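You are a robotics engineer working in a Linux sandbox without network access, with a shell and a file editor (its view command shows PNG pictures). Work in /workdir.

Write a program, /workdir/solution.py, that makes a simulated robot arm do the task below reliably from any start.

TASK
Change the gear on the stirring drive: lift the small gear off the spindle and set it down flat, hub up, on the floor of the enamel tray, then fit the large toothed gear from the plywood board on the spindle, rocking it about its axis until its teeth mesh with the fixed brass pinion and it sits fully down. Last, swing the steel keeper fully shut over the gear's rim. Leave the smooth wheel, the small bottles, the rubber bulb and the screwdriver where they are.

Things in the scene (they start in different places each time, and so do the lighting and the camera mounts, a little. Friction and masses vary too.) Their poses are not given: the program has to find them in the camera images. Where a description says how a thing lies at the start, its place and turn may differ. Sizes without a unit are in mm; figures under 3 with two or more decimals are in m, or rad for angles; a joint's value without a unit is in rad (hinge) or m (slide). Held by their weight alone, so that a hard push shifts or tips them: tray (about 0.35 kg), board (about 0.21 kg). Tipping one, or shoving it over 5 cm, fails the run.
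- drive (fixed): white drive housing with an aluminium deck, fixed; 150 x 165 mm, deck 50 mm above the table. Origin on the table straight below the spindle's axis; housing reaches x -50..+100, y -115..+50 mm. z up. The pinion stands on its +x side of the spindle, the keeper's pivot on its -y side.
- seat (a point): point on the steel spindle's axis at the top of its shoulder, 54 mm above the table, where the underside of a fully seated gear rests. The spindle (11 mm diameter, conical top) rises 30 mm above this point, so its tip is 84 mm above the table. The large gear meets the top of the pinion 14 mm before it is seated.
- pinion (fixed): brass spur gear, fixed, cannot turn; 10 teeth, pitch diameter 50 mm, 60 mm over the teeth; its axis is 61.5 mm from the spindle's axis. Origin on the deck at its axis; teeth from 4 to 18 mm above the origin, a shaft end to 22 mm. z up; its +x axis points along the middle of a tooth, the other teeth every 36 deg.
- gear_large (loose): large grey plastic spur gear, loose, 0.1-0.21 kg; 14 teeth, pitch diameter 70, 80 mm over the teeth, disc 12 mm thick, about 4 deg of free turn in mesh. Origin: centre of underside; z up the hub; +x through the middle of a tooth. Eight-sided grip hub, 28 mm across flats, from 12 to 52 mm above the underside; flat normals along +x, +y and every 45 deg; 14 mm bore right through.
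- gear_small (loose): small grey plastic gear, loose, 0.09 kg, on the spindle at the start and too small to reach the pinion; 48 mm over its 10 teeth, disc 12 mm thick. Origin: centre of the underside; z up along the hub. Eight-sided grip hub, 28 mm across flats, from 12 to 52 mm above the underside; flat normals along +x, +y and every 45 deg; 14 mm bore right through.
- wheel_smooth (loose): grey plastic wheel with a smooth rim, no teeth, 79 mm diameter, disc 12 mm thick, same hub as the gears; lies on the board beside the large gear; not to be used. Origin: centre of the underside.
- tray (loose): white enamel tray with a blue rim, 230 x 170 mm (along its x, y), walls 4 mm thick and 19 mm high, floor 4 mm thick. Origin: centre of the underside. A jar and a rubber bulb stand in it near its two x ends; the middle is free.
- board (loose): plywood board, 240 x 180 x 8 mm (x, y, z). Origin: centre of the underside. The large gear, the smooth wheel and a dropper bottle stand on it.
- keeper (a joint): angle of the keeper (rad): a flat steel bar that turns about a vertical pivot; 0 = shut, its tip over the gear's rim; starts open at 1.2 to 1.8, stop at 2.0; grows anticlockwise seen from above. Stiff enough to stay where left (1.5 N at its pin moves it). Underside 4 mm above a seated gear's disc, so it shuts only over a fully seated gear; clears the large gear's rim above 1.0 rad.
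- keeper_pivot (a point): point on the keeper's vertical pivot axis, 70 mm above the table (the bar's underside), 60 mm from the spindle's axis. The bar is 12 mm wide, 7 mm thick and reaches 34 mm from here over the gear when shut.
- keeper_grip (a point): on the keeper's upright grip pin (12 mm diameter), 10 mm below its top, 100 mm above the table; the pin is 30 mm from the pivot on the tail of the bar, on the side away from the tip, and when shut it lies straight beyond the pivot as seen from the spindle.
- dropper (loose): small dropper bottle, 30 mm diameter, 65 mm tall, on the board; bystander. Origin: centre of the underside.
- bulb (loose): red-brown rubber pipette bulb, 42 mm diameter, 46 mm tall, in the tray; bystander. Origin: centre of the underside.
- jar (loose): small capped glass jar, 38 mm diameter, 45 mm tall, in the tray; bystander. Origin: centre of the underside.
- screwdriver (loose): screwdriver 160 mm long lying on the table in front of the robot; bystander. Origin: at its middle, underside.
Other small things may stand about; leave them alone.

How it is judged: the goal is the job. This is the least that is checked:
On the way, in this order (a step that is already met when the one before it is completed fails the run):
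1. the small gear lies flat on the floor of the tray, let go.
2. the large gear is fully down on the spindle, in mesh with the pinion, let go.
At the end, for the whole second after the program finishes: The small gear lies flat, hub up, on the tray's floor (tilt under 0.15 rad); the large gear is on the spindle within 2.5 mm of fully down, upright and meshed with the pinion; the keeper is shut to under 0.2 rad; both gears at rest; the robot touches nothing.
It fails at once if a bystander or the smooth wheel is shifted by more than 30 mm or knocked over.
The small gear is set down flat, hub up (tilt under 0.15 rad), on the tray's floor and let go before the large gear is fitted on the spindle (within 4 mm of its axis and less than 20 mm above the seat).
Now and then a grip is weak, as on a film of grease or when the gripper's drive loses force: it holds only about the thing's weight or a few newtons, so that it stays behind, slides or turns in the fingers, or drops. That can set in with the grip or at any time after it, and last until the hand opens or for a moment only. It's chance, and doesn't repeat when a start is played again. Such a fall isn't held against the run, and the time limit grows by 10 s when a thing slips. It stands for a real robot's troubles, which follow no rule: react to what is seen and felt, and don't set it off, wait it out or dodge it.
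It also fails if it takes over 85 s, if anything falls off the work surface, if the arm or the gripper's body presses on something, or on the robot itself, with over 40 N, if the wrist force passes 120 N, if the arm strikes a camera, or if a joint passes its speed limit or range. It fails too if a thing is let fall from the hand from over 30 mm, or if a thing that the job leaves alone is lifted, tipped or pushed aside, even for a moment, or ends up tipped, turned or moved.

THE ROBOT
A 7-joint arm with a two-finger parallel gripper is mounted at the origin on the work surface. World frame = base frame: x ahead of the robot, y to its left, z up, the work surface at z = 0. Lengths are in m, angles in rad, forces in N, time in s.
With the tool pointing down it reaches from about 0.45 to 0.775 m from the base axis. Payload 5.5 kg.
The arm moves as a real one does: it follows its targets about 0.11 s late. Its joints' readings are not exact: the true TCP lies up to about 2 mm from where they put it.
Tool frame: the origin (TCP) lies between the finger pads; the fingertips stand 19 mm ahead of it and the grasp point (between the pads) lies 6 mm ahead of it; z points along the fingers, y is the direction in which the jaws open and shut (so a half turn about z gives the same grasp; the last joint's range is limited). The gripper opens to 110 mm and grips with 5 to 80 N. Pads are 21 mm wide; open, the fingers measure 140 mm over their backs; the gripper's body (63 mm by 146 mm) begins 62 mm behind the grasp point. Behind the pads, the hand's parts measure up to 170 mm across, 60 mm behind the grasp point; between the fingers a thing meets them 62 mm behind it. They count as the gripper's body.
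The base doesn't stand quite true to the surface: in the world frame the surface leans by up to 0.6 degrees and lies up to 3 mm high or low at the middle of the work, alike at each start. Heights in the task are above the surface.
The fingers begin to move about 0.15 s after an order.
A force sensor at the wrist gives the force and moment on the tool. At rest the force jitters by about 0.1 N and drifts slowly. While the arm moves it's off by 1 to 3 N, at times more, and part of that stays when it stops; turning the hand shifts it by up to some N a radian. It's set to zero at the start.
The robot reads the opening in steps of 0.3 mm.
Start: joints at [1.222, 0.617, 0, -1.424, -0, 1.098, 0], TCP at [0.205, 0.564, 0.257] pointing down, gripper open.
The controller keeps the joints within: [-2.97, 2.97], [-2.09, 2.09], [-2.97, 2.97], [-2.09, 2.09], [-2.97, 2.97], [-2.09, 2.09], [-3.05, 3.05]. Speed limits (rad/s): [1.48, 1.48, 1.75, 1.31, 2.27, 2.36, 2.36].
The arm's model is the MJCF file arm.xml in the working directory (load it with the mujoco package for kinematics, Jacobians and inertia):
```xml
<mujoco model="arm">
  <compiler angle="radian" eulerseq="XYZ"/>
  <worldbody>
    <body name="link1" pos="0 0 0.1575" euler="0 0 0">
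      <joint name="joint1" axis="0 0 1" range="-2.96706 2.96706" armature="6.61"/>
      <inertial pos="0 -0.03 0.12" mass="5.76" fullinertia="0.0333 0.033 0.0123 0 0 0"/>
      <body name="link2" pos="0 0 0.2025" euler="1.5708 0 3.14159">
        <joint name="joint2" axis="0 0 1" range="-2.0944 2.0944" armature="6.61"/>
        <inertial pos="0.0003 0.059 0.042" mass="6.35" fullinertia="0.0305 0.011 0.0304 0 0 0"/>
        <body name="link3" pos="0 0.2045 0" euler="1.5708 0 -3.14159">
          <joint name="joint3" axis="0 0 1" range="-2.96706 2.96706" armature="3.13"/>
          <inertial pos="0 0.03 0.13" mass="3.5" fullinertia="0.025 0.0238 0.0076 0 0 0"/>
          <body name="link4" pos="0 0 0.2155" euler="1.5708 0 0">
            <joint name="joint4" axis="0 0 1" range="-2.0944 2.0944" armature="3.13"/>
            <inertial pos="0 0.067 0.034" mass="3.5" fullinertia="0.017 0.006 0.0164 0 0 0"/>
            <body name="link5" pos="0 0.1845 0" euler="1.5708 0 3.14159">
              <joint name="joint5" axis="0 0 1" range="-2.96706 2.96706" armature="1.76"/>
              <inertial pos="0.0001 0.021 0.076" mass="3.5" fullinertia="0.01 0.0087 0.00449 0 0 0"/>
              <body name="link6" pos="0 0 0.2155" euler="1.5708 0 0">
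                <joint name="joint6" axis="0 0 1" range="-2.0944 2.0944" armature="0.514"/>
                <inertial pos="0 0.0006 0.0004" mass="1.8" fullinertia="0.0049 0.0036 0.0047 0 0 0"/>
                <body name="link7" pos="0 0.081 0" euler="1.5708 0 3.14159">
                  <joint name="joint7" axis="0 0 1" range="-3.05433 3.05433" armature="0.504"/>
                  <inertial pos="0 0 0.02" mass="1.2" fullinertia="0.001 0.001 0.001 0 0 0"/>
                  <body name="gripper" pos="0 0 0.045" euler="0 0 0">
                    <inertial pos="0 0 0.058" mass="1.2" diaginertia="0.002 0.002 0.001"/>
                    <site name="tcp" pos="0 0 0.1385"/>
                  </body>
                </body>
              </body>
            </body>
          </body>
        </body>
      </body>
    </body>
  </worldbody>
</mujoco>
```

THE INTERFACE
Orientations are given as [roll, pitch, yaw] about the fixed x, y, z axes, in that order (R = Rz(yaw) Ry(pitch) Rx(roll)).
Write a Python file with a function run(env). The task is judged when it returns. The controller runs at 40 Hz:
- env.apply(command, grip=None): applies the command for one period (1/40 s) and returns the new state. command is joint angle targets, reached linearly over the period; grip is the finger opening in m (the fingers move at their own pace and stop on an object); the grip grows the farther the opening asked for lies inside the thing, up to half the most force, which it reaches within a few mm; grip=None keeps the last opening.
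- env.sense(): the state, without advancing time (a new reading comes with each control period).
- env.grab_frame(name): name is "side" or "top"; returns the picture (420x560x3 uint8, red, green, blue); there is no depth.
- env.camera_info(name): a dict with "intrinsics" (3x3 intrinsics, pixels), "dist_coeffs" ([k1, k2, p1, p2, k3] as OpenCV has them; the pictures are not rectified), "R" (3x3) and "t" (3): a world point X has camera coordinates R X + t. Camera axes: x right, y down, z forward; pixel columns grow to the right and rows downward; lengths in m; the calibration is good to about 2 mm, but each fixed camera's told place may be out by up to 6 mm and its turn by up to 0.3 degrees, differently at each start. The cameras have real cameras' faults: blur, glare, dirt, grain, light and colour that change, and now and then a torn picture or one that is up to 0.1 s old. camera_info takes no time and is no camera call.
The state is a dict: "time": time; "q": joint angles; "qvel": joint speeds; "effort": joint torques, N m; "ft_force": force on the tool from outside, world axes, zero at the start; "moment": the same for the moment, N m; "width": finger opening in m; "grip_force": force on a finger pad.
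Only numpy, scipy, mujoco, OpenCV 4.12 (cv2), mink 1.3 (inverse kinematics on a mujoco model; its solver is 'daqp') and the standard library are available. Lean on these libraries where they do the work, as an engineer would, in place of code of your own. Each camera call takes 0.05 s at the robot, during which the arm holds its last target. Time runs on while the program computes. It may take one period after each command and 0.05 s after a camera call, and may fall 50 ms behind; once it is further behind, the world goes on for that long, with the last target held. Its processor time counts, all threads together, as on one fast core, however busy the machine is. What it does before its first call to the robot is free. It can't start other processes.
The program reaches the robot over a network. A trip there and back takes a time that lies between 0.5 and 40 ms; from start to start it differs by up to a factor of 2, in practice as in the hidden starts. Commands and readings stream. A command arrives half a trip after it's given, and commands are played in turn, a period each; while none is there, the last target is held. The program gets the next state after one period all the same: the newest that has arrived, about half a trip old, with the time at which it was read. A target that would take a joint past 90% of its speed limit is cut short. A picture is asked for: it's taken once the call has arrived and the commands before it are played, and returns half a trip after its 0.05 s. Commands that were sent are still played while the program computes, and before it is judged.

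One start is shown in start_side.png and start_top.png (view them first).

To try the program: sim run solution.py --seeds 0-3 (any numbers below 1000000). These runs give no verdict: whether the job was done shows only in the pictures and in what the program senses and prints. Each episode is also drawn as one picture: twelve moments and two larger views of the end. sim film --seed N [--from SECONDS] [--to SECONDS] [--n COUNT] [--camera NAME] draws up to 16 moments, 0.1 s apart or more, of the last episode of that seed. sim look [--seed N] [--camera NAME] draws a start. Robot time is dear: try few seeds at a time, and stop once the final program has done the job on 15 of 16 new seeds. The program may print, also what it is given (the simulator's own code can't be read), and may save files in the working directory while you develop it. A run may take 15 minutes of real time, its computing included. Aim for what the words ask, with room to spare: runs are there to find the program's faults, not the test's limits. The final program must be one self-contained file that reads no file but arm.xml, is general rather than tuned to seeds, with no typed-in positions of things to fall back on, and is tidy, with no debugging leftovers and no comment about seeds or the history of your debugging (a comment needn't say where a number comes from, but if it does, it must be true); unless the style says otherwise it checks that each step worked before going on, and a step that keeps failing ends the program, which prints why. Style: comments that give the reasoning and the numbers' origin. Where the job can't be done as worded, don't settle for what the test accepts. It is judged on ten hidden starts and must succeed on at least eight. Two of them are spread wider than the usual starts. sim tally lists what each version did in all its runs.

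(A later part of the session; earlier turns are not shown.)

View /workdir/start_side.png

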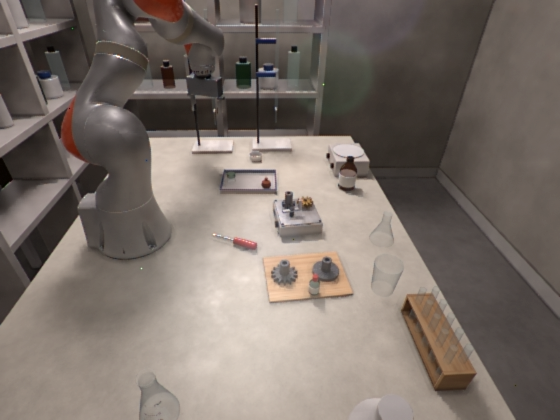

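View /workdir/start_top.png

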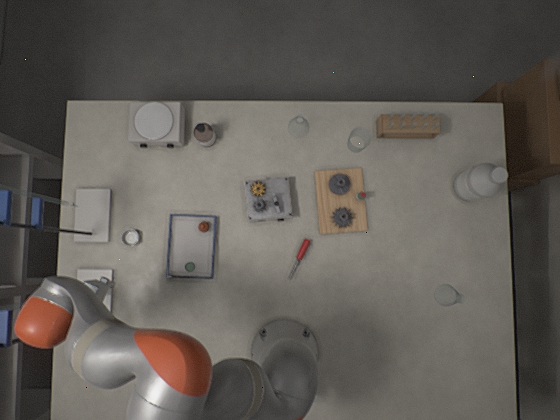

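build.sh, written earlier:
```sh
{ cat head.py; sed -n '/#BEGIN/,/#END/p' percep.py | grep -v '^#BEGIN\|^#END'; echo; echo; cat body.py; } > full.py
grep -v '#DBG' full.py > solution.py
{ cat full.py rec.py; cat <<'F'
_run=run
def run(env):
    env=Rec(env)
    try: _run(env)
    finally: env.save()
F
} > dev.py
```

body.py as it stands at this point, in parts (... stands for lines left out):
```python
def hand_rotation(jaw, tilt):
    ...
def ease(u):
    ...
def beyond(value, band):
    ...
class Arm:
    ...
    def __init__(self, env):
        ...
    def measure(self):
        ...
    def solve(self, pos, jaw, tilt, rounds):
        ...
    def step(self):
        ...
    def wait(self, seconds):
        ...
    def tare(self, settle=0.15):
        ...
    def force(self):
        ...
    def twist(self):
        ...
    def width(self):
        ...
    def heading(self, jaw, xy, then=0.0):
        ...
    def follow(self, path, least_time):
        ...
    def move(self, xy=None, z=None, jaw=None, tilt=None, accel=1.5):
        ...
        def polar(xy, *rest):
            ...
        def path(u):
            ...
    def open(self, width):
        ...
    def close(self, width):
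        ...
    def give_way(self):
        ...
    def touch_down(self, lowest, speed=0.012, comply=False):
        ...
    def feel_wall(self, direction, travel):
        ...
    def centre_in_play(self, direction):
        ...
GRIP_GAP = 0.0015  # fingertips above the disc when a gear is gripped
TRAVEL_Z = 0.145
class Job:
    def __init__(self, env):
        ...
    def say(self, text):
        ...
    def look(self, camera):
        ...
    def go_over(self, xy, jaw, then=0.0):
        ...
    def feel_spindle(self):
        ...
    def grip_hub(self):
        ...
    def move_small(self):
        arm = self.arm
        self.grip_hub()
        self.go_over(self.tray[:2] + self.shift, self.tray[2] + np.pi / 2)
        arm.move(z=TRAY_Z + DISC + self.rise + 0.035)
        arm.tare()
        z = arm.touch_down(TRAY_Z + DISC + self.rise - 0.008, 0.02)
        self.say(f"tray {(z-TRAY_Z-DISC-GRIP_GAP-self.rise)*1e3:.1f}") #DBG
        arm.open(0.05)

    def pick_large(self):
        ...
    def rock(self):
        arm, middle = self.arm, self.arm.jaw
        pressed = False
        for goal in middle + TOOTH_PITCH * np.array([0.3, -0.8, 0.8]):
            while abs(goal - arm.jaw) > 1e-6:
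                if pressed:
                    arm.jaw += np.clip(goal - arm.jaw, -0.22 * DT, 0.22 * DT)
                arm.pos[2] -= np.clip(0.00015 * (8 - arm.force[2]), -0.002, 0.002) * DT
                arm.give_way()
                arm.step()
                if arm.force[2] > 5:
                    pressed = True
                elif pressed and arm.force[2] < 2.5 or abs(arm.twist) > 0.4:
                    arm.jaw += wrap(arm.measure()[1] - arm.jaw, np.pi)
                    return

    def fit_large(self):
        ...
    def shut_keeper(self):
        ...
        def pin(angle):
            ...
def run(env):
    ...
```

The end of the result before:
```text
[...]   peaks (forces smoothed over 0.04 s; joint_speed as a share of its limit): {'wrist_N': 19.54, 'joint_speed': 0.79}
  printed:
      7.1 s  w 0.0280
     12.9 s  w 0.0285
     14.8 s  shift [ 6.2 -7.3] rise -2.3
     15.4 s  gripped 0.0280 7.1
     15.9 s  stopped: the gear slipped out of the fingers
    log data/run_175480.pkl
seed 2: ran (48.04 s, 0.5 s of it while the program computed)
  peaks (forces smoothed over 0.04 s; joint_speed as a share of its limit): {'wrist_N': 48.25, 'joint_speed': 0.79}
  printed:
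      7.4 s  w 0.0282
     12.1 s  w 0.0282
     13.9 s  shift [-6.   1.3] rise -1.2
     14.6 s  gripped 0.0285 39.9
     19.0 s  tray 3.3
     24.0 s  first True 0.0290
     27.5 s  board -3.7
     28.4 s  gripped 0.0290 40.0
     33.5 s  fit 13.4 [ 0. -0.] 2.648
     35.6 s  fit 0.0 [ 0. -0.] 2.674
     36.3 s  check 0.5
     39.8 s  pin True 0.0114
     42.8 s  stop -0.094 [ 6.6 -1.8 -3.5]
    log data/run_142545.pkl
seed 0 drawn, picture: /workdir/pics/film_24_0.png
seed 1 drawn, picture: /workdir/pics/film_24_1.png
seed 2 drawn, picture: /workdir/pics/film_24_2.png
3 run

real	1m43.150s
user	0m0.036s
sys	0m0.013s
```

```bash
cd /workdir; cat > show.py <<'E'
import sys,pickle,numpy as np,mujoco
np.set_printoptions(suppress=True,linewidth=200)
M=mujoco.MjModel.from_xml_path('arm.xml');D=mujoco.MjData(M)
def fk(q):
    D.qpos[:]=q; mujoco.mj_kinematics(M,D); R=D.site_xmat[0].reshape(3,3); return D.site_xpos[0]+.019*R[:,2],np.arctan2(R[1,1],R[0,1])
d=pickle.load(open('data/run_%s.pkl'%sys.argv[1],'rb')); a,b=map(float,sys.argv[2:4]); k=int(sys.argv[4]) if len(sys.argv)>4 else 1
for s in d['log'][::k]:
    if a<=s['time']<=b:
        p,j=fk(s['q']); c,jc=fk(s['cmd'])
        print('%.2f p %.1f %.1f %.1f (%.1f) j %.3f F %.1f %.1f %.1f M %.2f %.2f %.2f g %.1f w %.1f gf %.1f'%(s['time'],*p*1e3,c[2]*1e3,j,*s['ft_force'],*s['moment'],s['grip']*1e3,s['width']*1e3,s['grip_force']))
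E
python show.py 175480 14.8 16.2;echo; python show.py 175480 7 13 6; echo; python show.py 142545 33.2 36.4 2
python - <<'E'
import pickle,numpy as np
for n in('030648','142545'):
    L=pickle.load(open(f'/workdir/data/run_{n}.pkl','rb'))['log']
    print([(round(s['time'],2),round(np.linalg.norm(s['ft_force']))) for s in L if np.linalg.norm(s['ft_force'])>20])
E
```

View /workdir/pics/film_24_2.png

```text
14.81 p 635.3 9.6 63.9 (64.0) j 2.112 F -0.4 -0.4 4.1 M -0.05 -0.10 0.01 g 34.0 w 34.1 gf 2.1
14.83 p 635.3 9.6 63.9 (64.4) j 2.112 F -0.2 -0.3 3.4 M -0.05 -0.16 0.01 g 34.0 w 34.1 gf 1.7
14.86 p 635.3 9.6 63.9 (64.9) j 2.112 F -0.4 -0.2 1.4 M -0.01 -0.09 0.00 g 34.0 w 34.1 gf 0.6
14.88 p 635.2 9.6 64.0 (65.1) j 2.112 F -0.8 -0.2 0.1 M 0.01 -0.01 0.01 g 34.0 w 34.1 gf 0.1
14.91 p 635.1 9.6 64.2 (65.2) j 2.112 F -1.2 -0.3 -0.0 M 0.01 0.02 -0.01 g 34.0 w 34.1 gf 0.0
14.93 p 635.1 9.6 64.5 (65.2) j 2.112 F -1.3 -0.2 0.1 M -0.00 0.01 -0.00 g 32.8 w 34.1 gf 0.0
14.96 p 635.1 9.6 64.7 (65.2) j 2.112 F -1.2 -0.4 0.1 M -0.01 0.01 -0.00 g 31.5 w 34.1 gf 0.0
14.98 p 635.1 9.6 64.9 (65.2) j 2.112 F -1.0 -0.3 0.5 M 0.01 0.01 -0.00 g 30.2 w 34.1 gf 0.0
15.01 p 635.1 9.6 65.0 (65.2) j 2.112 F -1.1 -0.5 0.4 M 0.00 0.01 -0.00 g 29.0 w 34.1 gf 0.0
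15.03 p 635.1 9.6 65.1 (65.2) j 2.112 F -1.0 -0.5 0.3 M -0.00 0.01 -0.00 g 27.7 w 34.1 gf 0.0
15.06 p 635.1 9.6 65.1 (65.2) j 2.112 F -0.9 -0.3 0.1 M 0.01 0.02 0.01 g 26.5 w 34.1 gf 0.0
15.08 p 635.1 9.6 65.1 (65.2) j 2.112 F -1.1 -0.5 0.2 M -0.00 -0.00 -0.00 g 25.2 w 33.5 gf 0.0
15.11 p 635.1 9.6 65.2 (65.2) j 2.112 F -1.1 -0.5 0.0 M -0.01 0.00 0.01 g 24.0 w 33.0 gf 0.0
15.13 p 635.1 9.6 65.2 (65.2) j 2.112 F -1.1 -0.4 0.1 M -0.01 0.02 0.01 g 22.7 w 31.9 gf 0.0
15.16 p 635.1 9.6 65.2 (65.2) j 2.112 F -1.1 -0.4 0.1 M -0.02 0.00 -0.00 g 21.5 w 30.9 gf 0.0
15.18 p 635.1 9.6 65.2 (65.2) j 2.112 F -1.1 -0.3 0.1 M 0.07 0.02 -0.00 g 20.2 w 29.8 gf 0.4
15.21 p 635.1 9.6 65.2 (65.2) j 2.112 F -1.2 -0.4 0.1 M 0.00 -0.01 0.01 g 19.0 w 28.8 gf 39.7
15.23 p 635.1 9.6 65.2 (65.2) j 2.112 F -1.1 -0.3 0.0 M 0.00 -0.01 0.01 g 17.7 w 28.8 gf 40.0
15.26 p 635.1 9.6 65.2 (65.2) j 2.112 F -0.9 -0.3 -0.1 M 0.00 -0.01 0.00 g 17.7 w 28.8 gf 40.0
15.28 p 635.1 9.6 65.2 (65.2) j 2.112 F -1.1 -0.5 -0.1 M 0.01 -0.01 0.00 g 17.7 w 28.8 gf 40.0
15.31 p 635.1 9.6 65.2 (65.2) j 2.112 F -0.9 -0.3 -0.1 M -0.00 -0.01 -0.01 g 17.7 w 28.8 gf 40.0
15.33 p 635.1 9.6 65.2 (65.2) j 2.112 F -1.0 -0.3 -0.1 M -0.00 -0.01 0.00 g 17.7 w 28.8 gf 40.0
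15.36 p 635.1 9.6 65.2 (65.2) j 2.112 F -1.0 -0.3 -0.1 M 0.00 -0.01 0.00 g 17.7 w 28.8 gf 40.0
15.38 p 635.1 9.6 65.2 (65.2) j 2.112 F -1.0 -0.6 0.1 M -0.02 0.00 -0.01 g 17.7 w 27.7 gf 41.3
15.41 p 635.1 9.6 65.2 (65.2) j 2.112 F -1.2 -0.4 -0.0 M 0.00 0.03 0.01 g 17.7 w 28.0 gf 16.9
15.43 p 635.1 9.6 65.2 (65.2) j 2.112 F -1.0 -0.4 0.1 M 0.01 -0.01 0.01 g 17.7 w 28.0 gf 7.1
15.46 p 635.1 9.6 65.2 (65.2) j 2.112 F -1.0 -0.4 -0.0 M -0.01 -0.01 0.01 g 17.7 w 28.0 gf 3.8
15.48 p 635.1 9.6 65.2 (65.6) j 2.112 F -1.0 -0.4 -0.2 M 0.00 -0.00 0.00 g 17.7 w 28.0 gf 3.1
15.51 p 635.1 9.6 65.2 (66.6) j 2.112 F -0.9 -0.2 -0.4 M -0.01 -0.02 0.00 g 17.7 w 28.0 gf 2.8
15.53 p 635.1 9.6 65.3 (68.4) j 2.112 F -1.0 -0.3 -1.0 M -0.02 -0.02 0.01 g 17.7 w 28.0 gf 2.8
15.56 p 635.0 9.6 65.6 (70.9) j 2.112 F -1.0 -0.6 -1.5 M -0.03 -0.01 -0.00 g 17.7 w 28.0 gf 2.7
15.58 p 635.0 9.6 66.3 (74.4) j 2.112 F -1.4 -0.8 -2.5 M -0.04 -0.01 0.00 g 17.7 w 28.0 gf 2.7
15.61 p 634.9 9.6 67.5 (78.7) j 2.112 F -1.2 -0.6 -3.1 M -0.03 -0.01 0.00 g 17.7 w 28.0 gf 2.7
15.63 p 634.9 9.6 69.3 (83.7) j 2.112 F -1.5 -0.7 -3.3 M -0.03 -0.00 0.01 g 17.7 w 28.0 gf 2.7
15.66 p 634.8 9.6 71.8 (89.3) j 2.112 F -1.6 0.2 -3.5 M -0.02 -0.00 -0.00 g 17.7 w 28.0 gf 2.7
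15.68 p 634.8 9.6 75.1 (95.4) j 2.112 F -1.4 0.1 -4.3 M -0.03 -0.01 0.01 g 17.7 w 28.0 gf 2.7
15.71 p 634.8 9.6 79.1 (101.8) j 2.112 F -1.8 -0.6 -3.7 M -0.02 -0.02 0.00 g 17.7 w 28.0 gf 2.7
15.73 p 634.8 9.6 83.8 (108.3) j 2.112 F -1.3 0.7 -3.7 M 0.00 0.00 0.00 g 17.7 w 28.0 gf 2.7
15.76 p 634.9 9.6 89.0 (114.7) j 2.112 F -1.2 0.8 -3.5 M 0.02 0.02 -0.01 g 17.7 w 28.0 gf 2.7
15.78 p 634.9 9.6 94.7 (120.9) j 2.112 F -0.8 -0.0 -2.7 M 0.03 0.03 0.00 g 17.7 w 28.0 gf 2.7
15.81 p 635.0 9.6 100.6 (126.5) j 2.112 F -0.7 0.1 -2.0 M 0.03 0.02 0.00 g 17.7 w 28.0 gf 2.7
15.83 p 635.1 9.6 106.7 (131.5) j 2.112 F -0.8 -0.9 -0.5 M -0.00 0.00 0.01 g 17.7 w 25.9 gf 0.0
15.86 p 635.2 9.6 112.8 (135.8) j 2.112 F -1.7 -0.6 0.8 M -0.01 0.00 -0.01 g 17.7 w 22.4 gf 0.0
15.88 p 635.3 9.6 118.6 (139.2) j 2.112 F -1.2 -0.4 1.4 M 0.01 -0.01 -0.00 g 17.7 w 20.6 gf 0.0
15.91 p 635.3 9.6 124.0 (139.3) j 2.112 F -0.8 -0.6 1.7 M -0.00 0.00 -0.01 g 17.7 w 19.5 gf 0.0
15.93 p 635.4 9.6 128.7 (139.8) j 2.112 F -0.8 -0.1 4.8 M 0.00 0.01 0.01 g 17.7 w 18.7 gf 0.0
15.96 p 635.5 9.6 132.5 (140.9) j 2.112 F -0.8 -0.6 4.9 M -0.00 -0.00 0.00 g 17.7 w 18.2 gf 0.0
15.98 p 635.6 9.6 135.3 (142.8) j 2.112 F -0.8 -0.7 3.0 M -0.00 -0.01 0.01 g 17.7 w 18.2 gf 0.0
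16.01 p 635.5 9.6 137.3 (145.5) j 2.112 F -0.7 -1.1 1.1 M 0.00 0.01 -0.01 g 17.7 w 18.0 gf 0.0
16.03 p 635.4 9.6 139.1 (149.1) j 2.112 F -1.5 -0.6 -0.5 M 0.00 0.02 -0.00 g 17.7 w 18.0 gf 0.0
16.06 p 635.2 9.6 141.0 (153.5) j 2.112 F -1.4 -1.2 -2.5 M 0.01 0.01 0.00 g 17.7 w 18.0 gf 0.0
16.08 p 635.1 9.6 143.3 (158.5) j 2.112 F -1.7 -1.3 -3.1 M -0.01 0.03 -0.00 g 17.7 w 17.7 gf 0.0
16.11 p 635.0 9.6 146.1 (164.0) j 2.112 F -2.2 -1.3 -3.3 M 0.01 0.02 -0.01 g 17.7 w 17.7 gf 0.0
16.13 p 635.0 9.6 149.6 (169.6) j 2.112 F -2.4 -0.8 -3.1 M -0.01 0.01 0.00 g 17.7 w 17.7 gf 0.0
16.16 p 634.9 9.6 153.7 (175.3) j 2.112 F -1.6 0.9 -1.7 M 0.00 0.01 -0.00 g 17.7 w 17.7 gf 0.0
16.18 p 635.0 9.6 158.3 (180.7) j 2.112 F -2.3 0.6 -1.5 M -0.00 0.02 -0.00 g 17.7 w 17.7 gf 0.0

7.06 p 629.0 17.0 88.0 (88.0) j 0.542 F -3.2 1.3 -0.0 M -0.04 0.11 0.04 g 19.8 w 28.0 gf 39.2
7.21 p 630.1 17.7 88.0 (88.0) j 0.541 F -3.2 1.3 0.6 M -0.03 0.09 0.04 g 60.0 w 28.0 gf 39.2
7.36 p 630.2 17.7 88.0 (88.0) j 0.541 F -3.0 1.4 0.1 M 0.01 0.02 0.04 g 60.0 w 56.2 gf 0.0
7.51 p 630.2 17.7 88.0 (88.0) j 0.542 F -3.0 1.4 0.1 M 0.00 0.01 0.03 g 60.0 w 59.9 gf 0.0
7.66 p 630.2 17.7 88.0 (88.0) j 0.551 F -3.2 1.1 0.3 M 0.02 0.01 0.05 g 60.0 w 59.9 gf 0.0
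7.81 p 630.2 17.7 88.0 (88.0) j 0.607 F -3.2 1.8 0.7 M 0.01 0.02 0.02 g 60.0 w 59.9 gf 0.0
7.96 p 630.2 17.7 88.0 (88.0) j 0.737 F -2.2 2.0 0.6 M 0.01 0.02 0.02 g 60.0 w 59.9 gf 0.0
8.11 p 630.2 17.7 88.0 (88.0) j 0.942 F -2.8 1.3 0.4 M 0.01 0.03 0.01 g 60.0 w 59.9 gf 0.0
8.26 p 630.2 17.7 88.0 (88.0) j 1.200 F -2.9 0.2 -0.1 M 0.01 0.02 0.03 g 60.0 w 59.9 gf 0.0
8.41 p 630.2 17.7 88.0 (88.0) j 1.475 F -1.2 -0.3 0.7 M 0.01 0.01 0.01 g 60.0 w 59.9 gf 0.0
8.56 p 630.2 17.7 88.0 (88.0) j 1.729 F -2.1 0.5 -0.4 M -0.01 0.02 0.00 g 60.0 w 59.9 gf 0.0
8.71 p 630.2 17.7 88.0 (88.0) j 1.929 F -1.4 -0.5 -0.4 M 0.00 0.01 0.00 g 60.0 w 59.9 gf 0.0
8.86 p 630.2 17.7 88.0 (88.0) j 2.052 F -1.3 -0.9 0.4 M 0.00 0.01 0.01 g 60.0 w 59.9 gf 0.0
9.01 p 630.2 17.7 88.0 (88.0) j 2.103 F -1.4 -0.3 -0.4 M 0.01 0.01 0.00 g 60.0 w 59.9 gf 0.0
9.16 p 630.2 17.7 88.0 (88.0) j 2.112 F -1.0 -0.4 0.1 M 0.01 0.02 0.00 g 60.0 w 59.9 gf 0.0
9.31 p 630.2 17.7 88.0 (88.0) j 2.112 F -1.0 -0.3 -0.0 M -0.00 0.01 0.01 g 58.6 w 59.9 gf 0.0
9.46 p 630.2 17.7 88.0 (88.0) j 2.112 F -1.0 -0.4 -0.2 M 0.00 0.01 0.00 g 54.4 w 59.4 gf 0.0
9.61 p 630.2 17.7 88.0 (88.0) j 2.112 F -1.1 -0.3 0.1 M -0.00 0.02 -0.00 g 50.2 w 55.7 gf 0.0
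9.76 p 630.2 17.7 88.0 (88.0) j 2.112 F -1.1 -0.4 0.1 M 0.00 0.01 0.01 g 46.0 w 51.5 gf 0.0
9.91 p 630.2 17.7 88.0 (88.0) j 2.112 F -1.0 -0.6 0.2 M -0.04 -0.01 -0.00 g 41.8 w 47.3 gf 0.1
10.06 p 630.7 17.1 88.3 (88.0) j 2.112 F 3.3 -9.2 5.9 M -1.89 -0.85 -0.01 g 39.7 w 43.0 gf 5.0
10.21 p 631.3 16.0 88.5 (88.0) j 2.112 F 3.2 -10.2 7.2 M -2.07 -0.87 -0.01 g 39.7 w 40.1 gf 5.4
10.36 p 631.7 15.4 88.3 (88.0) j 2.112 F 0.7 -4.3 4.7 M -0.88 -0.35 0.00 g 39.7 w 39.9 gf 2.2
10.51 p 631.8 15.1 88.2 (88.0) j 2.112 F 0.1 -2.6 2.7 M -0.51 -0.18 -0.01 g 36.9 w 39.9 gf 1.3
10.66 p 632.1 14.7 88.2 (88.0) j 2.112 F 1.8 -7.0 4.2 M -1.40 -0.61 -0.01 g 34.1 w 38.0 gf 3.7
10.81 p 632.7 13.6 88.4 (88.0) j 2.112 F 3.0 -10.3 6.0 M -2.08 -0.87 -0.03 g 34.1 w 34.6 gf 5.5
10.96 p 633.1 13.1 88.3 (88.0) j 2.112 F 0.8 -4.8 5.3 M -1.00 -0.36 -0.00 g 34.1 w 34.3 gf 2.5
11.11 p 633.3 12.7 88.2 (88.0) j 2.112 F -0.0 -2.6 2.8 M -0.53 -0.19 -0.00 g 31.3 w 34.1 gf 1.3
11.26 p 633.5 12.3 88.2 (88.0) j 2.112 F 2.1 -7.2 4.3 M -1.45 -0.61 -0.02 g 28.5 w 32.5 gf 3.8
11.41 p 634.1 11.3 88.4 (88.0) j 2.112 F 2.7 -8.8 6.1 M -1.81 -0.74 -0.01 g 28.5 w 29.0 gf 15.5
11.56 p 634.4 11.0 88.3 (88.0) j 2.112 F -0.5 -2.8 7.9 M -0.47 -0.08 0.00 g 27.8 w 29.0 gf 19.8
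11.71 p 634.5 10.8 88.3 (88.0) j 2.112 F -1.4 -0.9 8.4 M -0.05 0.12 0.01 g 23.6 w 28.8 gf 28.9
11.86 p 634.5 10.9 88.3 (88.0) j 2.112 F -1.8 -0.5 8.7 M 0.03 0.20 0.01 g 19.4 w 28.5 gf 39.9
12.01 p 634.5 10.9 88.3 (88.0) j 2.112 F -1.8 -0.6 8.7 M 0.02 0.20 0.01 g 19.4 w 28.5 gf 39.9
12.16 p 634.4 11.1 88.3 (88.0) j 2.112 F 0.2 -3.7 7.7 M -0.70 -0.22 0.02 g 19.4 w 28.5 gf 40.0
12.31 p 634.4 11.0 88.3 (88.0) j 2.112 F -0.9 -2.6 7.7 M -0.48 0.01 -0.01 g 19.4 w 28.5 gf 40.0
12.46 p 635.1 10.4 88.3 (88.0) j 2.112 F -2.5 1.4 9.4 M 0.47 0.34 0.01 g 19.4 w 28.5 gf 39.9
12.61 p 635.7 9.4 88.3 (88.0) j 2.112 F -2.3 1.9 9.7 M 0.56 0.31 -0.01 g 19.4 w 28.5 gf 39.9
12.76 p 636.4 8.4 88.4 (88.0) j 2.112 F -3.5 3.6 10.4 M 1.03 0.55 -0.01 g 19.4 w 28.5 gf 39.9
12.91 p 636.4 8.6 88.4 (88.0) j 2.112 F -1.6 0.1 10.8 M 0.19 0.24 -0.00 g 19.4 w 28.5 gf 39.9

33.22 p 617.7 -86.9 81.1 (79.9) j 2.648 F 0.0 -0.3 -1.4 M 0.00 -0.00 0.01 g 17.7 w 29.0 gf 40.0
33.27 p 617.7 -86.9 80.5 (79.3) j 2.648 F -0.1 -0.4 -1.1 M 0.01 0.00 0.00 g 17.7 w 29.0 gf 40.0
33.32 p 617.7 -86.8 79.9 (78.7) j 2.648 F -0.8 0.3 0.7 M -0.00 0.02 0.01 g 17.7 w 29.0 gf 40.0
33.37 p 617.8 -86.8 79.4 (79.7) j 2.648 F -1.8 0.5 7.0 M 0.01 0.10 -0.00 g 17.7 w 29.0 gf 40.0
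33.42 p 617.8 -86.9 79.3 (79.7) j 2.648 F -0.6 -0.2 4.5 M -0.08 -0.06 -0.01 g 17.7 w 29.0 gf 40.0
33.47 p 617.9 -86.9 79.5 (79.7) j 2.648 F -0.4 -0.1 2.2 M -0.03 -0.03 0.00 g 17.7 w 29.0 gf 40.0
33.52 p 617.8 -86.9 79.6 (79.6) j 2.648 F -0.5 -0.1 1.9 M -0.02 -0.03 -0.00 g 17.7 w 29.0 gf 40.0
33.57 p 617.8 -86.9 79.7 (79.6) j 2.648 F -0.7 -0.0 1.8 M -0.03 -0.02 -0.01 g 17.7 w 29.0 gf 40.0
33.62 p 617.8 -86.9 79.7 (79.6) j 2.648 F -0.7 0.0 2.1 M -0.02 -0.03 0.00 g 17.7 w 29.0 gf 40.0
33.67 p 617.8 -86.9 79.7 (79.5) j 2.648 F -0.7 0.2 2.3 M -0.02 -0.03 0.01 g 17.7 w 29.0 gf 40.0
33.72 p 617.9 -86.9 79.7 (79.5) j 2.648 F -0.7 0.0 2.5 M -0.03 -0.05 -0.01 g 17.7 w 29.0 gf 40.0
33.77 p 617.9 -86.9 79.6 (79.5) j 2.648 F -0.5 0.1 2.8 M -0.03 -0.03 -0.00 g 17.7 w 29.0 gf 40.0
33.82 p 617.9 -86.9 79.6 (79.4) j 2.648 F -0.6 0.0 2.8 M -0.04 -0.03 0.01 g 17.7 w 29.0 gf 40.0
33.87 p 617.9 -86.9 79.6 (79.4) j 2.648 F -0.7 0.1 3.2 M -0.03 -0.04 0.01 g 17.7 w 29.0 gf 40.0
33.92 p 617.9 -86.9 79.6 (79.4) j 2.648 F -0.8 -0.0 3.3 M -0.03 -0.04 0.00 g 17.7 w 29.0 gf 40.0
33.97 p 617.9 -86.9 79.5 (79.4) j 2.648 F -0.7 -0.0 3.5 M -0.03 -0.04 -0.01 g 17.7 w 29.0 gf 40.0
34.02 p 617.9 -86.9 79.5 (79.3) j 2.648 F -0.8 -0.0 3.8 M -0.03 -0.03 -0.01 g 17.7 w 29.0 gf 40.0
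34.07 p 617.9 -86.9 79.5 (79.3) j 2.648 F -0.9 0.1 4.1 M -0.03 -0.04 -0.01 g 17.7 w 29.0 gf 40.0
34.12 p 617.9 -86.9 79.5 (79.3) j 2.648 F -0.9 0.1 4.2 M -0.06 -0.02 -0.02 g 17.7 w 29.0 gf 40.0
34.17 p 617.9 -86.9 79.4 (79.3) j 2.652 F -1.0 -0.7 4.1 M -0.19 0.01 -0.03 g 17.7 w 29.0 gf 40.0
34.22 p 617.9 -87.0 79.4 (79.2) j 2.659 F -0.3 -0.6 2.9 M -0.21 -0.05 -0.04 g 17.7 w 29.0 gf 40.0
34.27 p 617.9 -86.9 79.4 (79.2) j 2.669 F 0.6 -0.8 1.4 M -0.14 -0.09 -0.01 g 17.7 w 29.0 gf 40.0
34.32 p 617.8 -86.9 79.3 (78.9) j 2.679 F 0.2 -0.0 -1.0 M -0.01 0.02 -0.00 g 17.7 w 29.0 gf 40.0
34.37 p 617.7 -86.9 79.1 (78.3) j 2.683 F -0.4 0.2 -0.6 M 0.01 -0.00 0.01 g 17.7 w 29.0 gf 40.0
34.42 p 617.8 -86.9 78.8 (77.7) j 2.679 F -0.4 0.5 -0.9 M 0.06 -0.00 0.01 g 17.7 w 29.0 gf 40.0
34.47 p 617.7 -86.8 78.3 (77.1) j 2.676 F 0.1 0.4 -1.1 M 0.13 -0.02 0.03 g 17.7 w 29.0 gf 40.0
34.52 p 617.7 -86.8 77.7 (76.5) j 2.675 F 0.3 0.7 -1.1 M 0.15 -0.03 0.03 g 17.7 w 29.0 gf 40.0
34.57 p 617.7 -86.8 77.1 (75.9) j 2.675 F -0.2 1.1 -1.0 M 0.17 -0.00 0.04 g 17.7 w 29.0 gf 40.0
34.62 p 617.7 -86.8 76.5 (75.3) j 2.674 F -0.1 0.8 -1.2 M 0.19 -0.02 0.03 g 17.7 w 29.0 gf 40.0
34.67 p 617.7 -86.8 75.9 (74.7) j 2.674 F -0.0 0.9 -1.2 M 0.19 -0.02 0.03 g 17.7 w 29.0 gf 40.0
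34.72 p 617.7 -86.8 75.3 (74.1) j 2.674 F -0.1 0.6 -1.2 M 0.20 -0.04 0.04 g 17.7 w 29.0 gf 40.0
34.77 p 617.7 -86.8 74.7 (73.5) j 2.674 F 0.0 0.8 -1.0 M 0.22 -0.03 0.04 g 17.7 w 29.0 gf 40.0
34.82 p 617.8 -86.8 74.1 (72.9) j 2.674 F 0.0 0.7 -0.9 M 0.22 -0.02 0.03 g 17.7 w 29.0 gf 40.0
34.87 p 617.7 -86.8 73.5 (72.3) j 2.674 F -0.0 0.6 -0.8 M 0.22 -0.02 0.04 g 17.7 w 29.0 gf 40.0
34.92 p 617.7 -86.8 72.9 (71.7) j 2.674 F -0.2 1.0 -1.0 M 0.23 -0.03 0.05 g 17.7 w 29.0 gf 40.0
34.97 p 617.7 -86.8 72.3 (71.1) j 2.674 F -0.3 1.0 -1.0 M 0.23 -0.02 0.04 g 17.7 w 29.0 gf 40.0
35.02 p 617.7 -86.8 71.7 (70.5) j 2.674 F -0.4 0.9 -1.2 M 0.22 -0.03 0.03 g 17.7 w 29.0 gf 40.0
35.07 p 617.7 -86.8 71.1 (69.9) j 2.674 F -0.2 0.8 -1.2 M 0.20 -0.03 0.04 g 17.7 w 29.0 gf 40.0
35.12 p 617.7 -86.7 70.5 (69.3) j 2.674 F -0.2 0.9 -1.1 M 0.24 -0.03 0.04 g 17.7 w 29.0 gf 40.0
35.17 p 617.7 -86.7 69.9 (68.7) j 2.674 F -0.1 1.0 -1.3 M 0.22 -0.04 0.03 g 17.7 w 29.0 gf 40.0
35.22 p 617.8 -86.8 69.3 (68.1) j 2.674 F 0.3 0.6 -0.9 M 0.22 -0.02 0.04 g 17.7 w 29.0 gf 40.0
35.27 p 617.7 -86.8 68.7 (67.5) j 2.674 F 0.3 0.7 -0.8 M 0.22 -0.01 0.03 g 17.7 w 29.0 gf 40.0
35.32 p 617.7 -86.8 68.1 (66.9) j 2.674 F 0.2 0.9 -0.9 M 0.22 -0.03 0.04 g 17.7 w 29.0 gf 40.0
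35.37 p 617.7 -86.8 67.5 (66.3) j 2.674 F -0.1 1.0 -1.0 M 0.21 -0.02 0.04 g 17.7 w 29.0 gf 40.0
35.42 p 617.7 -86.8 66.9 (65.7) j 2.674 F -0.3 1.0 -1.0 M 0.21 -0.02 0.04 g 17.7 w 29.0 gf 40.0
35.47 p 617.7 -86.8 66.3 (65.1) j 2.674 F -0.7 1.2 5.2 M 0.27 -0.02 0.04 g 17.7 w 29.0 gf 40.0
35.52 p 617.8 -86.8 66.1 (66.3) j 2.674 F -4.1 1.6 19.3 M 0.42 1.00 0.03 g 17.7 w 29.0 gf 40.0
35.57 p 617.9 -86.8 66.3 (66.3) j 2.674 F -1.7 1.2 5.9 M 0.30 0.37 0.03 g 17.7 w 29.0 gf 40.0
35.62 p 617.8 -86.8 66.3 (66.3) j 2.674 F -0.4 1.0 2.2 M 0.24 0.16 0.03 g 17.7 w 29.0 gf 40.0
35.67 p 617.8 -86.8 66.4 (66.3) j 2.674 F -0.0 0.8 1.3 M 0.23 0.05 0.05 g 36.0 w 29.0 gf 40.0
35.72 p 617.8 -86.8 66.4 (66.3) j 2.674 F 0.1 0.7 0.9 M 0.23 0.01 0.03 g 36.0 w 29.0 gf 40.0
35.77 p 617.8 -86.8 66.4 (66.3) j 2.674 F 0.2 0.9 0.8 M 0.22 -0.01 0.04 g 36.0 w 29.0 gf 40.0
35.82 p 617.8 -86.8 66.4 (66.3) j 2.674 F -0.1 -0.2 0.1 M -0.01 0.01 0.01 g 36.0 w 32.7 gf 0.0
35.87 p 617.8 -86.9 66.3 (66.3) j 2.674 F 0.2 -0.1 0.0 M 0.00 0.01 0.01 g 36.0 w 34.8 gf 0.0
35.92 p 617.8 -86.9 66.3 (66.1) j 2.674 F 0.0 -0.1 -0.0 M -0.00 0.00 0.00 g 36.0 w 35.6 gf 0.0
35.97 p 617.8 -86.9 66.3 (65.7) j 2.674 F -0.0 -0.1 0.2 M 0.00 0.00 -0.00 g 36.0 w 35.9 gf 0.0
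36.02 p 617.8 -86.9 66.1 (65.3) j 2.674 F -0.0 -0.0 0.5 M 0.01 0.02 -0.00 g 36.0 w 35.9 gf 0.1
36.07 p 617.8 -86.8 65.8 (64.9) j 2.674 F -0.6 -0.0 1.5 M 0.00 -0.02 -0.00 g 36.0 w 35.9 gf 0.5
36.12 p 617.8 -86.9 65.4 (64.5) j 2.674 F -1.0 0.5 3.5 M 0.03 0.04 -0.01 g 36.0 w 35.9 gf 1.5
36.17 p 617.8 -86.9 65.1 (65.3) j 2.674 F -4.2 2.0 3.8 M 0.33 0.64 0.03 g 36.0 w 35.9 gf 2.0
36.22 p 617.6 -86.8 64.9 (65.3) j 2.674 F -2.1 1.2 2.8 M 0.23 0.37 0.02 g 36.0 w 35.9 gf 1.9
36.27 p 617.6 -86.8 65.0 (65.3) j 2.674 F -2.5 1.1 0.9 M 0.24 0.42 0.01 g 36.0 w 35.9 gf 1.2
36.32 p 617.6 -86.7 65.2 (65.3) j 2.674 F -2.1 1.2 0.1 M 0.23 0.38 0.01 g 36.0 w 35.9 gf 1.1
36.37 p 617.6 -86.8 65.2 (66.9) j 2.674 F -1.8 1.1 -0.6 M 0.20 0.36 0.02 g 36.0 w 35.9 gf 1.0
[(10.51, 21), (10.53, 22), (13.66, 25), (13.68, 25), (18.66, 28), (18.68, 37), (18.71, 37), (18.73, 21), (26.83, 23), (26.86, 35), (26.88, 39), (26.91, 26), (36.01, 26), (36.03, 28)]
[(5.47, 21), (5.49, 23), (5.52, 25), (5.54, 24), (5.57, 22), (18.87, 41), (18.89, 57), (18.92, 60), (18.94, 36), (18.97, 22), (27.42, 23), (27.44, 25)]
```

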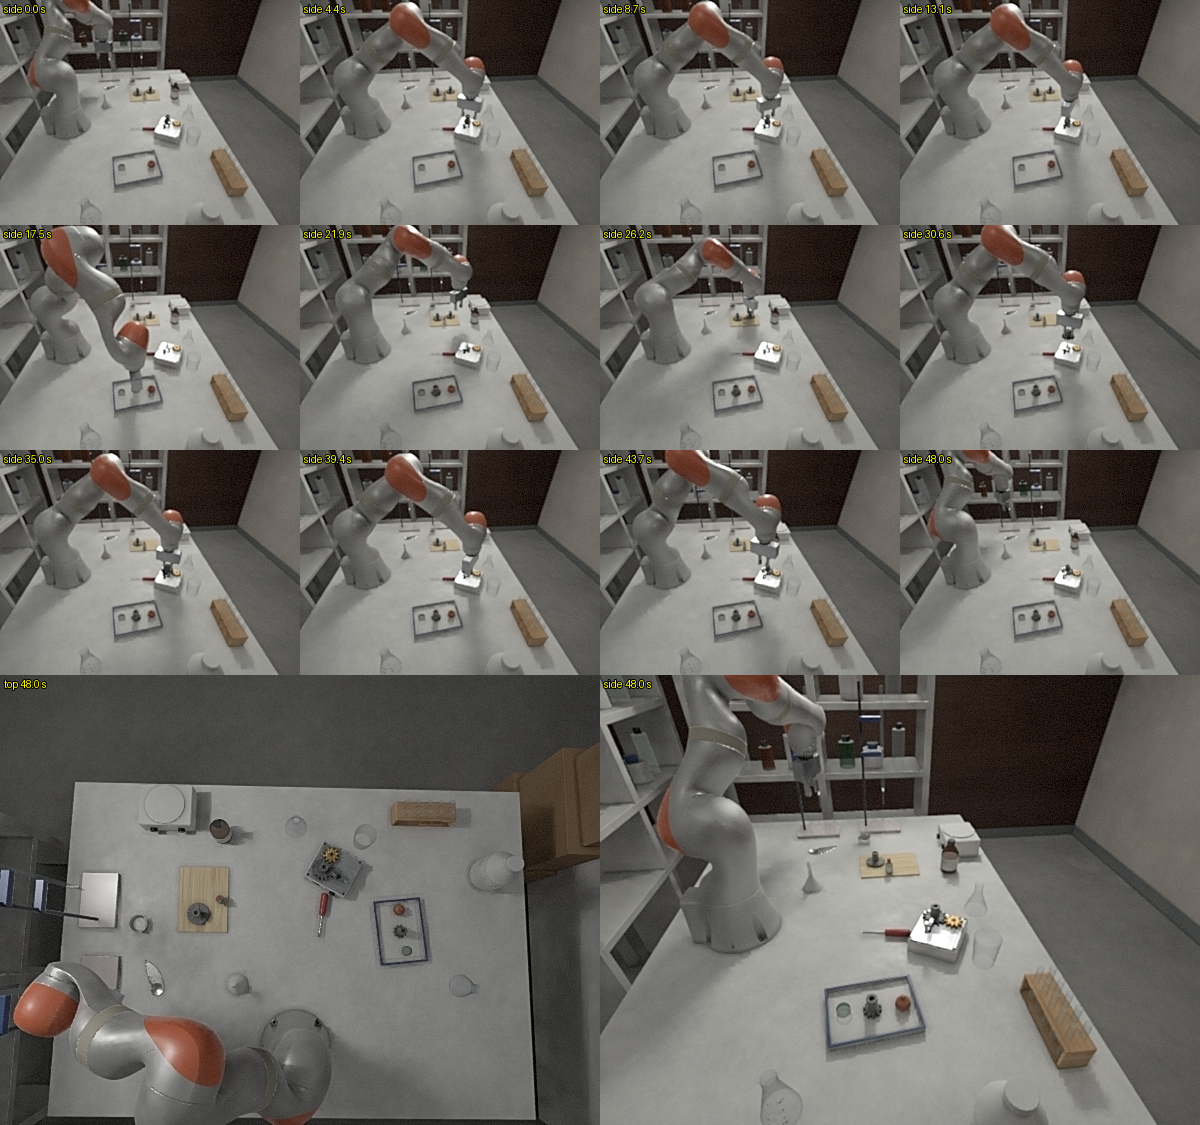

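```bash
cd /workdir; sed -i 's/self.rise - 0.008, 0.02)/self.rise - 0.008, 0.01)/; s/arm.move(z=TRAY_Z + DISC + self.rise + 0.035)/arm.move(z=TRAY_Z + DISC + self.rise + 0.015)/; s/0.00015 \* (8 - arm.force\[2\]), -0.002, 0.002/0.0004 * (8 - arm.force[2]), -0.003, 0.003/' body.py; sh build.sh; sim run dev.py --seeds 3-10 | grep -v drawn
cat > slips.py <<'E'
import pickle,glob,numpy as np,sys,os
for f in sorted(glob.glob('data/run_*.pkl'),key=os.path.getmtime)[-int(sys.argv[1]):]:
    L=pickle.load(open(f,'rb'))['log']; out=[]
    for i in range(12,len(L)):
        s=L[i]
        if all(x['grip']<s['width']-.004 for x in L[i-12:i]) and s['grip_force']<30 and s['grip']<.025: out.append(round(s['time'],2))
    print(f,out[:1],out[-1:],len(out))
E
python slips.py 8
```

```text
seed 3: ran (49.47 s, 0.55 s of it while the program computed)
  peaks (forces smoothed over 0.04 s; joint_speed as a share of its limit): {'wrist_N': 20.18, 'joint_speed': 0.79}
  printed:
      7.0 s  w 0.0280
     12.5 s  w 0.0277
     14.2 s  shift [-1.1  4.6] rise -1.4
     14.9 s  gripped 0.0277 40.0
     19.7 s  tray -3.4
     24.3 s  first True 0.0277
     27.2 s  board 3.8
     28.1 s  gripped 0.0277 39.9
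     33.0 s  fit 14.2 [ 0. -0.] 0.101
     36.8 s  fit 0.4 [0.  0.1] -0.090
     37.5 s  check 0.1
     41.3 s  pin True 0.0114
     44.2 s  stop -0.094 [ 6.2  1.8 -2.7]
    log data/run_069106.pkl
seed 4: ran (47.38 s, 0.46 s of it while the program computed)
  peaks (forces smoothed over 0.04 s; joint_speed as a share of its limit): {'wrist_N': 32.12, 'joint_speed': 0.79}
  printed:
      7.3 s  w 0.0277
     12.2 s  w 0.0277
     13.9 s  shift [ 1.  -3.3] rise -1.5
     14.6 s  gripped 0.0277 39.9
     18.6 s  tray 2.3
     23.3 s  first True 0.0288
     26.7 s  board -2.2
     27.6 s  gripped 0.0288 40.0
     32.3 s  fit 13.7 [ 0. -0.] 2.634
     35.4 s  fit 0.1 [0.  0.1] 2.547
     36.0 s  check 1.2
     39.4 s  pin True 0.0114
     42.3 s  stop -0.075 [ 5.4 -1.9 -2.2]
    log data/run_101213.pkl
seed 5: ran (47.63 s, 0.57 s of it while the program computed)
  peaks (forces smoothed over 0.04 s; joint_speed as a share of its limit): {'wrist_N': 23.91, 'joint_speed': 0.79}
  printed:
      7.0 s  w 0.0277
     11.9 s  w 0.0277
     13.8 s  shift [0.4 0.3] rise -2.7
     14.5 s  gripped 0.0280 39.9
     18.5 s  tray 3.9
     23.2 s  first True 0.0288
     26.5 s  board -1.3
     27.4 s  gripped 0.0288 40.0
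     32.3 s  fit 13.4 [-0.  0.] 2.881
     35.8 s  fit -0.0 [-0.  0.] 2.734
     36.5 s  check -0.0
     39.9 s  pin True 0.0114
     42.8 s  stop -0.081 [ 5.2 -0.5 -2.4]
    log data/run_032952.pkl
seed 6: ran (47.13 s, 0.61 s of it while the program computed)
  peaks (forces smoothed over 0.04 s; joint_speed as a share of its limit): {'wrist_N': 28.77, 'joint_speed': 0.79}
  printed:
      7.1 s  w 0.0282
     12.2 s  w 0.0277
     13.9 s  shift [-0.2  1.1] rise -1.4
     14.6 s  gripped 0.0277 39.9
     18.5 s  tray 2.6
     23.1 s  first True 0.0280
     26.6 s  board -2.2
     27.4 s  gripped 0.0280 40.0
     32.6 s  fit 13.6 [0. 0.] 2.994
     34.7 s  fit 0.1 [0.  0.1] 3.091
     35.3 s  check 0.9
     38.9 s  pin True 0.0114
     41.9 s  stop -0.100 [ 6.   0.6 -2.7]
    log data/run_138463.pkl
seed 7: ran (45.43 s, 0.52 s of it while the program computed)
  peaks (forces smoothed over 0.04 s; joint_speed as a share of its limit): {'wrist_N': 26.77, 'joint_speed': 0.78}
  printed:
      6.9 s  w 0.0285
     11.8 s  w 0.0285
     13.6 s  shift [-2.5  0.6] rise -1.8
     14.3 s  gripped 0.0285 40.0
     18.9 s  tray -2.9
     23.5 s  first True 0.0290
     26.5 s  board 2.7
     27.4 s  gripped 0.0290 40.0
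     33.4 s  fit 0.2 [ 0. -0.] 2.813
     34.0 s  check 1.1
     37.4 s  pin True 0.0114
     40.5 s  stop -0.106 [ 5.4 -1.6 -2.5]
    log data/run_035728.pkl
seed 8: ran (46.13 s, 0.53 s of it while the program computed)
  peaks (forces smoothed over 0.04 s; joint_speed as a share of its limit): {'wrist_N': 32.25, 'joint_speed': 0.78}
  printed:
      7.0 s  w 0.0280
     12.3 s  w 0.0277
     14.2 s  shift [-0.2  4.4] rise -2.4
     14.8 s  gripped 0.0280 18.3
     19.1 s  tray 1.9
     23.8 s  first True 0.0290
     27.2 s  board -2.8
     28.1 s  gripped 0.0290 40.0
     34.4 s  fit 0.2 [0. 0.] 0.339
     35.0 s  check 1.1
     38.6 s  pin True 0.0114
     41.4 s  stop -0.050 [ 4.3  4.4 -2.4]
    log data/run_298564.pkl
seed 9: ran (46.06 s, 0.47 s of it while the program computed)
  peaks (forces smoothed over 0.04 s; joint_speed as a share of its limit): {'wrist_N': 27.97, 'joint_speed': 0.79}
  printed:
      7.2 s  w 0.0288
     12.2 s  w 0.0288
     14.0 s  shift [-8.3 -2.1] rise -2.3
     14.7 s  gripped 0.0290 40.0
     18.8 s  tray 4.6
     23.6 s  first True 0.0285
     27.0 s  board -2.4
     27.9 s  gripped 0.0285 40.0
     34.0 s  fit 0.2 [0. 0.] 0.332
     34.7 s  check 0.6
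     38.3 s  pin True 0.0114
     41.2 s  stop -0.081 [ 4.9  3.9 -1.3]
    log data/run_141114.pkl
seed 10: ran (45.95 s, 0.5 s of it while the program computed)
  peaks (forces smoothed over 0.04 s; joint_speed as a share of its limit): {'wrist_N': 23.27, 'joint_speed': 0.79}
  printed:
      7.2 s  w 0.0282
     12.0 s  w 0.0282
     13.8 s  shift [ 0.1 -2.7] rise -1.4
     14.5 s  gripped 0.0285 39.9
     18.4 s  tray 2.9
     23.1 s  first True 0.0290
     26.6 s  board -3.1
     27.5 s  gripped 0.0290 40.0
     33.6 s  fit 0.1 [0. 0.] 2.721
     34.2 s  check 0.9
     37.7 s  pin True 0.0114
     40.7 s  stop -0.094 [ 6.4 -0.6 -2.6]
    log data/run_198278.pkl
8 run
data/run_138463.pkl [10.87] [12.17] 53
data/run_101213.pkl [] [] 0
data/run_032952.pkl [] [] 0
data/run_069106.pkl [] [] 0
data/run_035728.pkl [] [] 0
data/run_198278.pkl [] [] 0
data/run_298564.pkl [5.38] [19.06] 235
data/run_141114.pkl [] [] 0
```

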